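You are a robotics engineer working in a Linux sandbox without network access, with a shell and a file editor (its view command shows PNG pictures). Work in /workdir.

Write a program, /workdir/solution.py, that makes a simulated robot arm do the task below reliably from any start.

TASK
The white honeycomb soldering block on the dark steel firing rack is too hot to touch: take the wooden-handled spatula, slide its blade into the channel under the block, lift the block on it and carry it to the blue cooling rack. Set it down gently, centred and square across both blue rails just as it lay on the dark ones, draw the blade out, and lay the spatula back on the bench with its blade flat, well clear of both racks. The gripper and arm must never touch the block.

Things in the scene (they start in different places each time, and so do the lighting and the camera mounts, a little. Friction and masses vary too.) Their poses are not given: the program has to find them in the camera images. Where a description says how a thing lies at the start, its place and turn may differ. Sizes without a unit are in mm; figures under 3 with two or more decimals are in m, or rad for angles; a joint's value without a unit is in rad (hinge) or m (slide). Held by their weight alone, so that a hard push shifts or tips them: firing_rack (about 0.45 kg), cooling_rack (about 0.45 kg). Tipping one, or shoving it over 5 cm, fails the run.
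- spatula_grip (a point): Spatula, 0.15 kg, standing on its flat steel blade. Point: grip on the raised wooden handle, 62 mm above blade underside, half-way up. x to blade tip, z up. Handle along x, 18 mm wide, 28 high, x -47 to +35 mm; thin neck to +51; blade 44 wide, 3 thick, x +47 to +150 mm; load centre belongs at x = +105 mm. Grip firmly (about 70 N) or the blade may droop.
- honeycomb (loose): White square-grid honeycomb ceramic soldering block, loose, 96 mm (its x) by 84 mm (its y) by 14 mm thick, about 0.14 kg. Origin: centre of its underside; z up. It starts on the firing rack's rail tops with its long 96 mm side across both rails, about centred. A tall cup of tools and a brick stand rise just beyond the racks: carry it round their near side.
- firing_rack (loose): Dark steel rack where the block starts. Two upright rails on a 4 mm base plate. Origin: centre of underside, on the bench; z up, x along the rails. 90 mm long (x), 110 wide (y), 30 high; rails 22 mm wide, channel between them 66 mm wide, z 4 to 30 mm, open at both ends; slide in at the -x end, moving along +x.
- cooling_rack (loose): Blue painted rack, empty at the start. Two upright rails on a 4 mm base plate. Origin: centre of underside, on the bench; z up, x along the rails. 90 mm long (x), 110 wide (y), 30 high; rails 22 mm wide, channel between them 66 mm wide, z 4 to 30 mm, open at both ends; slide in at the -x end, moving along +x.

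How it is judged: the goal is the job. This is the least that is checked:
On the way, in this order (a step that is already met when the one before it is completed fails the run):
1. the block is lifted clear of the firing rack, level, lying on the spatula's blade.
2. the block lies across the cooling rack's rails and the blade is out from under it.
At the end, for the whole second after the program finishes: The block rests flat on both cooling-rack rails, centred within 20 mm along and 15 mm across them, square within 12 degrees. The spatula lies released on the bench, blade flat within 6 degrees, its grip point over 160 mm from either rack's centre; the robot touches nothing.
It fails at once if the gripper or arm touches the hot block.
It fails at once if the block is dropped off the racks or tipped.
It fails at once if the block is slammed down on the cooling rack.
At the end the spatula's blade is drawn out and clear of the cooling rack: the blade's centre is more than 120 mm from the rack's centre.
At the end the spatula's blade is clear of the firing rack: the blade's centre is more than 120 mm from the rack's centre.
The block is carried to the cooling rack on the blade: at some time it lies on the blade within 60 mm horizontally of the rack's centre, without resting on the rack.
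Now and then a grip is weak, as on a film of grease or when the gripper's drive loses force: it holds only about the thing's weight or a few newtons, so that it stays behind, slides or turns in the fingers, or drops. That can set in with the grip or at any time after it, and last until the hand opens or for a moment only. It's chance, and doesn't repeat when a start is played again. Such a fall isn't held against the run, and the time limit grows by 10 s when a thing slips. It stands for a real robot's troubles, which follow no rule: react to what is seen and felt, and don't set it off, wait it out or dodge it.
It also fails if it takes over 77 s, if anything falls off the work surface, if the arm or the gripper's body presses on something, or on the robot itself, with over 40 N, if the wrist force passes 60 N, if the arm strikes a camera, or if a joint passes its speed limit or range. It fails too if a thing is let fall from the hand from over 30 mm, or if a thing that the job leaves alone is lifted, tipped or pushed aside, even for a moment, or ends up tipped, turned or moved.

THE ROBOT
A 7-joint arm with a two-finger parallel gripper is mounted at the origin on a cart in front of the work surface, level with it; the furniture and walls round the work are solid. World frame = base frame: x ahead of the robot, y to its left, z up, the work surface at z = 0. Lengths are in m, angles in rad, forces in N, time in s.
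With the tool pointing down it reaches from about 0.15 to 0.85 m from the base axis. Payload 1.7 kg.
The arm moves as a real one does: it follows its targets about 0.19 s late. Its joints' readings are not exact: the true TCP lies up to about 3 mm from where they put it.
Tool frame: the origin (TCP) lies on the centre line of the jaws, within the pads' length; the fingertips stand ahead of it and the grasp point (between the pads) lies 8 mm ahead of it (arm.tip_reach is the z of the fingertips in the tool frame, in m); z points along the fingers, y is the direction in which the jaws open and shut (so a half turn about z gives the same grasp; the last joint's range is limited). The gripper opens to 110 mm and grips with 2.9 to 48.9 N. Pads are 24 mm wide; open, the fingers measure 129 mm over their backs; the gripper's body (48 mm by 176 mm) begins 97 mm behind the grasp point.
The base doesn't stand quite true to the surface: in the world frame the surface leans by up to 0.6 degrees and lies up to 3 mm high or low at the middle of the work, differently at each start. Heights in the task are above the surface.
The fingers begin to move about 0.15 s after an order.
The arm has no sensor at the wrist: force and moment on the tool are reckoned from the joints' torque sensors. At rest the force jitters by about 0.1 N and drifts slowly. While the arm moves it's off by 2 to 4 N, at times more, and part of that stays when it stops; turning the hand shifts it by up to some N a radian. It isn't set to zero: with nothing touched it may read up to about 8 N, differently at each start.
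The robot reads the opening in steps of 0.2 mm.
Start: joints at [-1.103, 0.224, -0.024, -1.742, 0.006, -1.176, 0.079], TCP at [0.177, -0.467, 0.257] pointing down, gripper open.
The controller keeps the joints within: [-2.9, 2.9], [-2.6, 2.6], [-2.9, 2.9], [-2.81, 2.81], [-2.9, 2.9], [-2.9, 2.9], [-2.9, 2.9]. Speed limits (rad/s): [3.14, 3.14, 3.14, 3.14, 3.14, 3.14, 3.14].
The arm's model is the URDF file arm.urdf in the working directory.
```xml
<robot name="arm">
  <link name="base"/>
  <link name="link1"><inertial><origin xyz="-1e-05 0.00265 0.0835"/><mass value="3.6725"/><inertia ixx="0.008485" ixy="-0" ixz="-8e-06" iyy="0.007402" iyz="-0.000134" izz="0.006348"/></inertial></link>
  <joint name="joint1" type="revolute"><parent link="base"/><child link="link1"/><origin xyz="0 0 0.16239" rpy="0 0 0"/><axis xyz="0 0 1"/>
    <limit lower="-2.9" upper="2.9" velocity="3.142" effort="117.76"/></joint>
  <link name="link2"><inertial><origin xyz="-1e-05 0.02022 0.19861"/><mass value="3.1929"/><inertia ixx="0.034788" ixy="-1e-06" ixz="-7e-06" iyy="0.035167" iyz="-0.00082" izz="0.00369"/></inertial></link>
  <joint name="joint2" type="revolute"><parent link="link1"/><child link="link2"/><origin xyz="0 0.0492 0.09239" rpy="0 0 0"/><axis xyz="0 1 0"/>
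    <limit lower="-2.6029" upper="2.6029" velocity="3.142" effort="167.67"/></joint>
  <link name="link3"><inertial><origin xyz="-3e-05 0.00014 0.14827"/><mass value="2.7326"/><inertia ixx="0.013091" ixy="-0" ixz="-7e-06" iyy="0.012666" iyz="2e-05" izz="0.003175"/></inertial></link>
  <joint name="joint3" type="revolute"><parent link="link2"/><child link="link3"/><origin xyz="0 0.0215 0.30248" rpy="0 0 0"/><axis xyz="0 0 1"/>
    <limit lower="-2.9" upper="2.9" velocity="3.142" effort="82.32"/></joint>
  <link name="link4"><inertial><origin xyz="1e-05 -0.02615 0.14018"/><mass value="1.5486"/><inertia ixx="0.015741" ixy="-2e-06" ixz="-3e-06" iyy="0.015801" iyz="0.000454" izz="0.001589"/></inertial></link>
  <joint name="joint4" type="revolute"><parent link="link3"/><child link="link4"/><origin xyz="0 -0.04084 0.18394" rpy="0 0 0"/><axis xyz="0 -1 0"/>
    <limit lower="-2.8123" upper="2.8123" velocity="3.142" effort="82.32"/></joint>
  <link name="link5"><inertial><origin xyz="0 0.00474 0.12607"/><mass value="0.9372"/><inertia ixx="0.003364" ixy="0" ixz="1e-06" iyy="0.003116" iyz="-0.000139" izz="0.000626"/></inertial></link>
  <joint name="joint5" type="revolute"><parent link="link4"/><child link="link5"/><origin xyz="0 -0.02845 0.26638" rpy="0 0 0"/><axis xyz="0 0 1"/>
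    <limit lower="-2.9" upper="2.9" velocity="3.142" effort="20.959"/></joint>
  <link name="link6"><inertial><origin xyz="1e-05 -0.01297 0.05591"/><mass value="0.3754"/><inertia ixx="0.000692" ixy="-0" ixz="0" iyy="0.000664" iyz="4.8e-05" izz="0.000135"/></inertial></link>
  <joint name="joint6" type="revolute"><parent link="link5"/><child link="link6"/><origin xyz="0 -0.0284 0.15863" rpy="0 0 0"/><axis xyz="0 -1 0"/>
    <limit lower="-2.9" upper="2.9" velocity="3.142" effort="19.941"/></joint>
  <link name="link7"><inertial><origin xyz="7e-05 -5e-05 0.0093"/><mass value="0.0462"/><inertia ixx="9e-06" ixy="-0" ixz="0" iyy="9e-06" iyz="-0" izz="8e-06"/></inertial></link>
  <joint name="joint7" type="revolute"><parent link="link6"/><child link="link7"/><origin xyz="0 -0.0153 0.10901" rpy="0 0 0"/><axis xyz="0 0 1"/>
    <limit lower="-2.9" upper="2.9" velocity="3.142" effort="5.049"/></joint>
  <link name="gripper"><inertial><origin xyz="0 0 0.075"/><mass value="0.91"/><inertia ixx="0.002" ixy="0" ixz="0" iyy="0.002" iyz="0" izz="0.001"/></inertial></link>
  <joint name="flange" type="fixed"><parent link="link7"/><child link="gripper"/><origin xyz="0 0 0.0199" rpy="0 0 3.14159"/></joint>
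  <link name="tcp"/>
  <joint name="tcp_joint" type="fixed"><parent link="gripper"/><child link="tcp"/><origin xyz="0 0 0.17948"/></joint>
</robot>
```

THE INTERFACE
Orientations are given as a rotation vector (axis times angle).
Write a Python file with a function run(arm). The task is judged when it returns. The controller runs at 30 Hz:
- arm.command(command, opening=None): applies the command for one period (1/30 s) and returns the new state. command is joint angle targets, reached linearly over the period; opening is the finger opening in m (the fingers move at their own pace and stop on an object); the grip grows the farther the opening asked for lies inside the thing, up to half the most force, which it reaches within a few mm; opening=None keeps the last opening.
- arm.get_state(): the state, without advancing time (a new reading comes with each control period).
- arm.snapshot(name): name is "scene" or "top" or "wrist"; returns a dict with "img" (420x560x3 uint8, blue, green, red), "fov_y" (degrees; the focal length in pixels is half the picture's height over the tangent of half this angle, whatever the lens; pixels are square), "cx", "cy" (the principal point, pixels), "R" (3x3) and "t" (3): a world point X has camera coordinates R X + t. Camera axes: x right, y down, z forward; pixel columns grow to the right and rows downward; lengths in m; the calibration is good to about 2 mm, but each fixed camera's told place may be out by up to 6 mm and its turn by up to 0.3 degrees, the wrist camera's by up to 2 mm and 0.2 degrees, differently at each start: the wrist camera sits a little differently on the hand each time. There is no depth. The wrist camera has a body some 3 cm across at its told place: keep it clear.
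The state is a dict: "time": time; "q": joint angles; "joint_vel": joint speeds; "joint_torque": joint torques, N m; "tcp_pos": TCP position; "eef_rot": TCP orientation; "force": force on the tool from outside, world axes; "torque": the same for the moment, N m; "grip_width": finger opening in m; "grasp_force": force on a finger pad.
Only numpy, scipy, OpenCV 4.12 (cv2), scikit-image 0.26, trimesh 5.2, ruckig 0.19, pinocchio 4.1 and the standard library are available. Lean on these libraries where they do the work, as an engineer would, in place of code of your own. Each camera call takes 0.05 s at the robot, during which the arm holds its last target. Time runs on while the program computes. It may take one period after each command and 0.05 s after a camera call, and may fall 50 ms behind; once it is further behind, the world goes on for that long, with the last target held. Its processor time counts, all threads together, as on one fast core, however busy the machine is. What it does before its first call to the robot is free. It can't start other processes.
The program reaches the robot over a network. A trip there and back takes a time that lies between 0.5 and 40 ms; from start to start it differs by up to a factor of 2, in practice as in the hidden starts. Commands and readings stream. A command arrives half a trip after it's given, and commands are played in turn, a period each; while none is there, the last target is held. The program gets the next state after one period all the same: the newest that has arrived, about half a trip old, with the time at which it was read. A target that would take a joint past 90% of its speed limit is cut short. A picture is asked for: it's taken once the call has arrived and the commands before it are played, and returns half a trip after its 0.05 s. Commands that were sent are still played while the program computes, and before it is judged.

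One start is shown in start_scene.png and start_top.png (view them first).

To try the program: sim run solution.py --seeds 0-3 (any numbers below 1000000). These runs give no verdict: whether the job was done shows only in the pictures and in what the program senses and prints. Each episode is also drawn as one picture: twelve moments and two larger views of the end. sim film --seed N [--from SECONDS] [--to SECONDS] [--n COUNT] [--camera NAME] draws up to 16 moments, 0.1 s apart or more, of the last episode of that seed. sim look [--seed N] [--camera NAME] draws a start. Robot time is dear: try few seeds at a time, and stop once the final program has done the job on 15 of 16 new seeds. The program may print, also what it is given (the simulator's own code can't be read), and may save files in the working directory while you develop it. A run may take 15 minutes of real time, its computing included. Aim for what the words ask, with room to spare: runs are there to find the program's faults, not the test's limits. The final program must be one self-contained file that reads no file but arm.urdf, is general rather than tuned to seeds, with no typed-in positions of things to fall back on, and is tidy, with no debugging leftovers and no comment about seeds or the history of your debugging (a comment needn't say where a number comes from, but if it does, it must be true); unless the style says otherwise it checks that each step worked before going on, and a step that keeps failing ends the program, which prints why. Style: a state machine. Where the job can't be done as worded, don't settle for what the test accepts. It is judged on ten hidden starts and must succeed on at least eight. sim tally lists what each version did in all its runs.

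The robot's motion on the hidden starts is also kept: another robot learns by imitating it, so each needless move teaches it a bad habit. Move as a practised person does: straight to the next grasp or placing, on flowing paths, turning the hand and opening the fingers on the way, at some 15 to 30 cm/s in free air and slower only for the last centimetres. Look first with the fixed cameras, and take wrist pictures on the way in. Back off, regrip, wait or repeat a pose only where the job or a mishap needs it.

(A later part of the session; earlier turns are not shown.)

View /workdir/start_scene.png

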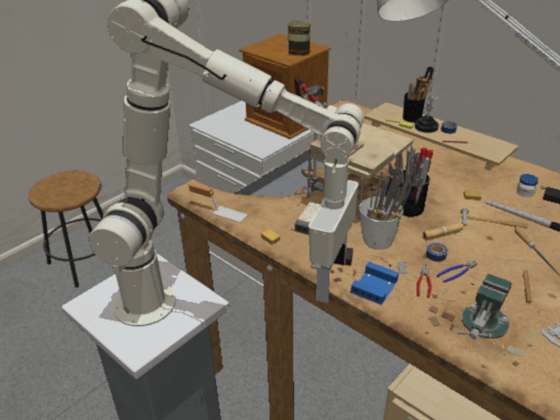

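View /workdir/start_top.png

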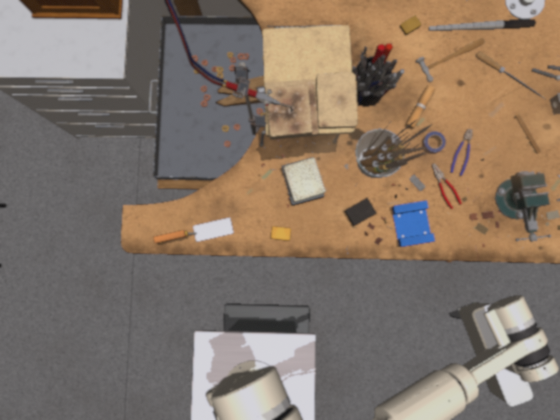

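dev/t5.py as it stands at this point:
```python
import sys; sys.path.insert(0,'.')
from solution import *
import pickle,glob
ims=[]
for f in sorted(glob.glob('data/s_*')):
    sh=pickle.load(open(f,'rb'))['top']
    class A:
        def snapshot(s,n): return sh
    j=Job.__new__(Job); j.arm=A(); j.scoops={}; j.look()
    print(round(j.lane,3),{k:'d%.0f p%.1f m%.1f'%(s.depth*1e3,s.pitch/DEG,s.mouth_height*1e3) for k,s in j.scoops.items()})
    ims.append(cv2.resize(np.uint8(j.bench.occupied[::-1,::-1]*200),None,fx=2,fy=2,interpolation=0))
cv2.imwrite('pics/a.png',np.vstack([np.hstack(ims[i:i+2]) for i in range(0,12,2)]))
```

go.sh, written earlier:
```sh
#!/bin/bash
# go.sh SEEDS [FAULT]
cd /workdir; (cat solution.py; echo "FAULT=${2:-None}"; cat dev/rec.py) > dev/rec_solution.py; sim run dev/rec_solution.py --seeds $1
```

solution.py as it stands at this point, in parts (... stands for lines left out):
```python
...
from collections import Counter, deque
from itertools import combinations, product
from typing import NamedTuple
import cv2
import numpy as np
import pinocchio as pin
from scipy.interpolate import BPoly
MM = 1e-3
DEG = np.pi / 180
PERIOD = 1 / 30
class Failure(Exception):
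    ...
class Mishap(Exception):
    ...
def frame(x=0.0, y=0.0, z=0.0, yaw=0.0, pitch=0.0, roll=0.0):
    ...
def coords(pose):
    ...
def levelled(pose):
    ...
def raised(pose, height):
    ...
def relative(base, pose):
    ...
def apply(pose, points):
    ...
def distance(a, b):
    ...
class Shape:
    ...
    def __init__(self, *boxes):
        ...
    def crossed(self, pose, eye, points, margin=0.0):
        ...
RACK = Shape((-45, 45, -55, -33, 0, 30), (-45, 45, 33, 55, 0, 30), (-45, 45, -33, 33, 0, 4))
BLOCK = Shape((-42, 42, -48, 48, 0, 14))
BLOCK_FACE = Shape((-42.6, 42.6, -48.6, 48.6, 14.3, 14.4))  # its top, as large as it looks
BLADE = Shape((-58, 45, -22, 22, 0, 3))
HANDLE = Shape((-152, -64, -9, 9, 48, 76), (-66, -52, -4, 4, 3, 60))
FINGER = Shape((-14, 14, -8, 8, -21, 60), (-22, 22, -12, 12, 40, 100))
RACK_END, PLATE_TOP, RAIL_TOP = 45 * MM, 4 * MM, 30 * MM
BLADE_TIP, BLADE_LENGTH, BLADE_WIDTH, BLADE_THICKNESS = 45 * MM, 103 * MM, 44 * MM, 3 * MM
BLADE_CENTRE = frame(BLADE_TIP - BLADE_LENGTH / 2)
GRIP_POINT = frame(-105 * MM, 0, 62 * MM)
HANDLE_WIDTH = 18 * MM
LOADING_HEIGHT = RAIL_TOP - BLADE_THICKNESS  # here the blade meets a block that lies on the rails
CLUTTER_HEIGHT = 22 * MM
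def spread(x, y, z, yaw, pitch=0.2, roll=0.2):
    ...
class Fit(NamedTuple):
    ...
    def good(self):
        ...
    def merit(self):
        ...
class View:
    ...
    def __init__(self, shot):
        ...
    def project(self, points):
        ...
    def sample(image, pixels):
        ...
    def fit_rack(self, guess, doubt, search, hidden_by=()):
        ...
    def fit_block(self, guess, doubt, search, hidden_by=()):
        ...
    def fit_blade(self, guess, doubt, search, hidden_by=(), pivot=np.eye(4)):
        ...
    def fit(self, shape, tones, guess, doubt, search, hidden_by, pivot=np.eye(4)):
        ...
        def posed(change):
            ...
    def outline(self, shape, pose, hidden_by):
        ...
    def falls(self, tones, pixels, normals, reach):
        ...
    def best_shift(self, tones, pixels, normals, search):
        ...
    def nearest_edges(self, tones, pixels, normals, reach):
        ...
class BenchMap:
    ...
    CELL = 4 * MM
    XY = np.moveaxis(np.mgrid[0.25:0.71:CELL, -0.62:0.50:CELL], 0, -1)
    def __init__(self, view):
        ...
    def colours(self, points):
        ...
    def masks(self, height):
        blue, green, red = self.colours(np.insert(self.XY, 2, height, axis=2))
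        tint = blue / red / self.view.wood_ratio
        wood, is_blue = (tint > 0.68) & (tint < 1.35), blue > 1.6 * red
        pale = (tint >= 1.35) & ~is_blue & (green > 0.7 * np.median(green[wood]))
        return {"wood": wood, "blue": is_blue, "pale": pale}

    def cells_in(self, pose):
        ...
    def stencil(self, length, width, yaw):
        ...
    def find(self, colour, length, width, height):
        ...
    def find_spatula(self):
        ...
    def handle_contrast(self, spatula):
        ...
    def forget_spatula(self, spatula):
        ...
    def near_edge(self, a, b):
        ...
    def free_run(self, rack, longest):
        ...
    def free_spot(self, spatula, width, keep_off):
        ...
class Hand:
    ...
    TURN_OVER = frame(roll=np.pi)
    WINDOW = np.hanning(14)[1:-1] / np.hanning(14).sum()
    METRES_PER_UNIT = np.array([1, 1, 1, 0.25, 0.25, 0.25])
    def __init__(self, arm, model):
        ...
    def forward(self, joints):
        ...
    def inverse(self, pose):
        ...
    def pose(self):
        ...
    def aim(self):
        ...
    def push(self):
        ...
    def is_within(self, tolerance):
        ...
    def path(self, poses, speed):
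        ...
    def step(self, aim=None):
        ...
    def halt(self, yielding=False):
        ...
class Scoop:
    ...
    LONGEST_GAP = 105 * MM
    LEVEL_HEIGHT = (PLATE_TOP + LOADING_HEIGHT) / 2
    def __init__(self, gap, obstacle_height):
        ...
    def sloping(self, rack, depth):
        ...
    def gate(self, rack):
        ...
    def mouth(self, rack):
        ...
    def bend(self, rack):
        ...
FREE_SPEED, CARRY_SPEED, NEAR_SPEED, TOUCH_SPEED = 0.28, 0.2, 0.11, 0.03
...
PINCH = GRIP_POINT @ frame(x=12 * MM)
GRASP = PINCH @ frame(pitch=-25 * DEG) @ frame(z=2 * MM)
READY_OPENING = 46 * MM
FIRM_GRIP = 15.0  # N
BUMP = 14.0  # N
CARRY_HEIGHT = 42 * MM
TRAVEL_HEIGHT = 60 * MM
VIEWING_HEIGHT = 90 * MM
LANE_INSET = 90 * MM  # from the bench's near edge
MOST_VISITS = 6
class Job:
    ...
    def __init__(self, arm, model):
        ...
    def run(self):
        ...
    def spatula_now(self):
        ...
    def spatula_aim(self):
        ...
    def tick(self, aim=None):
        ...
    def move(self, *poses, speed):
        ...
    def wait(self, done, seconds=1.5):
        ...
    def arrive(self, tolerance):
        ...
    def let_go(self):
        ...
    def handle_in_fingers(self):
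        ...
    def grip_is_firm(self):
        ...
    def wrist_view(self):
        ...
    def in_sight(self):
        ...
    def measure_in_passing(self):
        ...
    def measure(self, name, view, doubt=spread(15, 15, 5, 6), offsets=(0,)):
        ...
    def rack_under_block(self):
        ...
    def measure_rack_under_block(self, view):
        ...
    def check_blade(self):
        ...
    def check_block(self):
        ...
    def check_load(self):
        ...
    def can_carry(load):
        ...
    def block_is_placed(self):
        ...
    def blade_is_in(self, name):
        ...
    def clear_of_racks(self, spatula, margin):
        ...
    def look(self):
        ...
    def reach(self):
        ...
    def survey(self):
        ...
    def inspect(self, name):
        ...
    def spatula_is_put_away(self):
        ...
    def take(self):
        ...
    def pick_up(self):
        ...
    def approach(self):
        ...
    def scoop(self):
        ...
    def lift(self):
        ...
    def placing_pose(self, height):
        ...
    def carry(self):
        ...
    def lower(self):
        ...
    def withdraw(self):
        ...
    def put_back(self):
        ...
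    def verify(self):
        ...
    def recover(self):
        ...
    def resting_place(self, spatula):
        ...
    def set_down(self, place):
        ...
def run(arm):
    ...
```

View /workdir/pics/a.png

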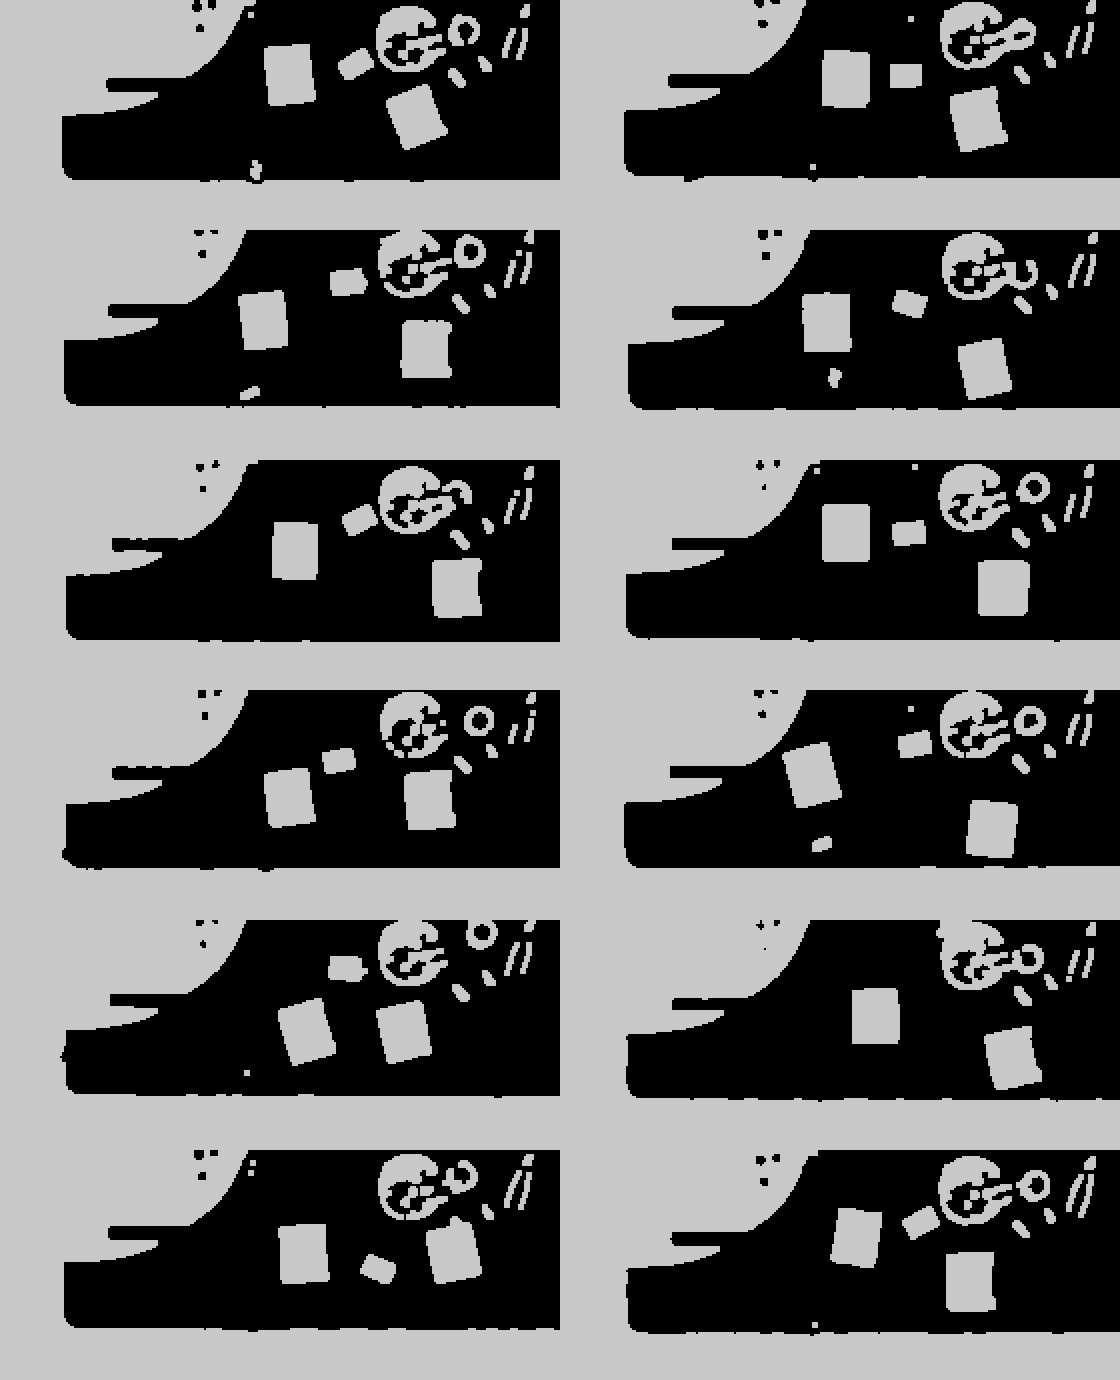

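```bash
cd /workdir; python3 - <<'E'
import re
s=open('solution.py').read()
s=s.replace('''        wood, is_blue = (tint > 0.68) & (tint < 1.35), blue > 1.6 * red
        pale = (tint >= 1.35) & ~is_blue & (green > 0.7 * np.median(green[wood]))
        return {"wood": wood, "blue": is_blue, "pale": pale}
''','''        warm, is_blue = tint < 1.35, blue > 1.6 * red
        yellow = blue / green < 0.8 * np.median(blue[warm] / green[warm])
        pale = ~warm & ~is_blue & (green > 0.7 * np.median(green[warm]))
        return {"wood": warm & ~yellow, "blue": is_blue, "pale": pale}
''')
open('solution.py','w').write(s)
E
python3 dev/t5.py | sort | uniq -c | head -3; dev/go.sh 10; dev/go.sh 8; for f in $(ls -tr data/r_*.txt); do cat $f; done
```

View /workdir/pics/a.png

```text
      2 0.436 {'firing': 'd8 p9.1 m16.1', 'cooling': 'd8 p9.1 m16.1'}
      1 0.44 {'firing': 'd45 p9.1 m19.1', 'cooling': 'd8 p9.1 m16.1'}
      3 0.44 {'firing': 'd8 p9.1 m16.1', 'cooling': 'd8 p9.1 m16.1'}
seed 10: ran (17.56 s, 0.2 s of it while the program computed)
  peaks (forces smoothed over 0.04 s; joint_speed as a share of its limit): {'wrist_N': 3.8, 'joint_speed': 0.39}
  printed:
    Done: the block is on the cooling rack and the spatula is back on the bench.
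    data/r_456183273 minq 0.77 {'firing': 'd45 p9.1 m19.1', 'cooling': 'd8 p9.1 m16.1'}
    on firing [-0.9 -0.2 29.2 | 1.5 0.2 -0.1] load [0.1 1.0 5.0 | 1.6 0.2 -0.1] on cooling [0.3 0.2 32.9 | -0.1 0.2 -0.1]
seed 10 drawn, picture: /workdir/pics/film_17_10.png
1 run
seed 8: ran (17.37 s, 0.22 s of it while the program computed)
  peaks (forces smoothed over 0.04 s; joint_speed as a share of its limit): {'wrist_N': 3.62, 'joint_speed': 0.39}
  printed:
    Done: the block is on the cooling rack and the spatula is back on the bench.
    data/r_482104804 minq 0.89 {'firing': 'd8 p9.1 m16.1', 'cooling': 'd8 p9.1 m16.1'}
    on firing [4.4 -3.6 30.5 | 1.0 0.0 0.0] load [1.0 -2.9 5.6 | 1.1 -0.1 -0.1] on cooling [-0.2 0.9 34.1 | 0.0 0.1 -0.1]
seed 8 drawn, picture: /workdir/pics/film_18_8.png
1 run
0.00 look
0.00 reach
    pic 2 block [504.4 -405.7 26.4 | -77.1 0.0 -0.0] 138 / 142
    pic 2 rack [503.7 -406.9 -3.6 | -78.5 -0.0 0.0] 106 / 107
    pic 2 rack [495.2 -408.6 -3.6 | -78.5 -0.0 0.0] 55 / 110
    pic 3 rack [500.4 -109.3 -6.0 | -86.6 0.0 -0.0] 170 / 192
    pic 4 blade [431.6 115.9 -4.5 | -77.0 -0.0 -0.0] 107 / 107
3.48 survey
3.48 take
    pic 5 blade [432.5 114.3 -4.3 | -77.5 0.0 0.1] 100 / 100
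4.77 approach
    pic 6 blade [431.7 112.4 15.3 | -77.4 0.2 -0.1] 99 / 99
    pic 7 blade [475.4 -272.7 40.6 | -78.7 8.9 -0.1] 99 / 99
7.58 scoop
    pic 8 blade [503.6 -403.4 12.1 | -78.5 0.6 -0.0] 18 / 18
    pic 8 block [503.4 -406.0 25.5 | -77.0 0.2 -0.1] 134 / 134
      rel [2.4 -0.8 13.4 | 1.5 -0.4 -0.1] drift [-0.2 0.0 -0.3 | -0.0 0.2 -0.0]
8.48 lift
    pic 9 blade [503.6 -405.7 34.0 | -78.5 0.2 0.0] 14 / 14
    pic 9 block [504.6 -405.6 38.9 | -76.9 0.4 -0.1] 142 / 142
      rel [0.1 1.0 5.0 | 1.6 0.2 -0.1] drift [-0.4 0.2 -0.6 | 0.0 0.3 0.0]
9.40 carry
    pic 10 blade [457.7 -223.7 37.6 | -84.4 0.1 0.1] 14 / 14
    pic 10 block [458.7 -223.6 42.7 | -82.8 0.5 -0.1] 141 / 142
      rel [-0.0 1.0 5.1 | 1.6 0.4 -0.2] drift [-0.4 0.2 -0.6 | 0.0 0.3 0.0]
11.17 lower
    pic 11 blade [499.5 -109.7 12.1 | -88.2 -0.1 -0.0] 15 / 15
    pic 11 block [500.7 -109.6 26.9 | -86.8 0.2 -0.1] 142 / 142
      rel [-0.0 1.2 14.8 | 1.4 0.3 -0.1] drift [-0.3 0.2 -0.5 | 0.1 0.2 0.0]
12.20 withdraw
    pic 12 blade [495.5 -22.3 17.5 | -86.6 8.6 0.0] 99 / 99
13.45 put_back
    pic 13 blade [449.2 98.5 41.7 | -79.7 2.8 0.2] 99 / 99
15.58 verify
    pic 14 blade [431.8 115.9 -5.5 | -77.1 -0.2 -0.0] 101 / 101
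    pic 15 block [498.4 -109.9 27.0 | -87.0 0.2 -0.1] 109 / 142
    pic 15 rack [500.4 -109.2 -6.1 | -86.8 -0.0 0.0] 195 / 195
16.08 survey
0.00 look
0.00 reach
    pic 2 rack [436.2 -401.5 -6.9 | -77.4 -0.0 -0.0] 190 / 191
    pic 3 block [511.2 -127.7 26.3 | -87.2 0.0 -0.0] 117 / 131
    pic 3 rack [514.1 -125.1 -3.7 | -88.3 -0.0 -0.0] 104 / 125
    pic 3 rack [514.2 -129.7 -3.7 | -88.7 -0.0 -0.0] 71 / 95
    pic 4 blade [443.3 131.3 -3.4 | -72.2 -0.0 -0.0] 106 / 106
3.44 survey
3.44 take
    pic 5 blade [443.9 129.2 -4.9 | -72.7 0.3 0.1] 99 / 99
4.69 approach
    pic 6 blade [442.7 127.7 10.4 | -72.7 0.4 -0.2] 99 / 99
    pic 7 blade [505.8 12.9 40.1 | -87.3 8.5 0.1] 99 / 99
6.36 scoop
    pic 8 blade [513.8 -124.2 11.5 | -88.3 0.5 -0.0] 19 / 19
    pic 8 block [510.7 -129.6 26.8 | -87.3 0.0 0.0] 103 / 103
      rel [5.2 -3.2 15.4 | 1.0 -0.5 0.0] drift [-0.0 0.1 -1.0 | 0.0 0.3 -0.0]
7.53 lift
    pic 9 blade [514.1 -127.5 33.6 | -88.3 0.2 0.0] 15 / 15
    pic 9 block [511.3 -128.6 39.2 | -87.2 0.0 -0.0] 142 / 142
      rel [1.0 -2.9 5.6 | 1.1 -0.1 -0.1] drift [-0.3 0.0 -1.3 | 0.0 0.5 -0.0]
8.41 carry
    pic 10 blade [447.5 -276.4 36.6 | -82.9 0.1 -0.0] 15 / 15
    pic 10 block [444.7 -277.8 42.4 | -81.8 -0.2 -0.2] 142 / 142
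      rel [1.0 -2.9 5.7 | 1.1 -0.3 -0.2] drift [-0.3 0.0 -1.4 | 0.0 0.5 -0.0]
10.07 lower
    pic 11 blade [439.2 -399.9 11.2 | -78.5 -0.1 -0.0] 16 / 16
    pic 11 block [437.1 -401.1 27.2 | -77.4 0.1 -0.1] 141 / 142
      rel [0.8 -2.3 16.0 | 1.1 0.2 -0.0] drift [-0.1 0.1 -1.3 | 0.0 0.4 -0.0]
11.10 withdraw
    pic 12 blade [417.4 -317.5 16.7 | -77.7 8.3 0.0] 99 / 99
12.34 put_back
    pic 13 blade [439.4 92.0 34.9 | -72.7 1.0 0.1] 99 / 99
15.41 verify
    pic 14 blade [443.6 132.4 -5.6 | -71.7 -0.2 0.0] 101 / 101
    pic 15 block [435.2 -406.8 27.3 | -77.3 0.1 -0.1] 142 / 142
    pic 15 rack [431.4 -408.3 -6.9 | -77.3 0.0 0.0] 179 / 194
15.91 survey
```

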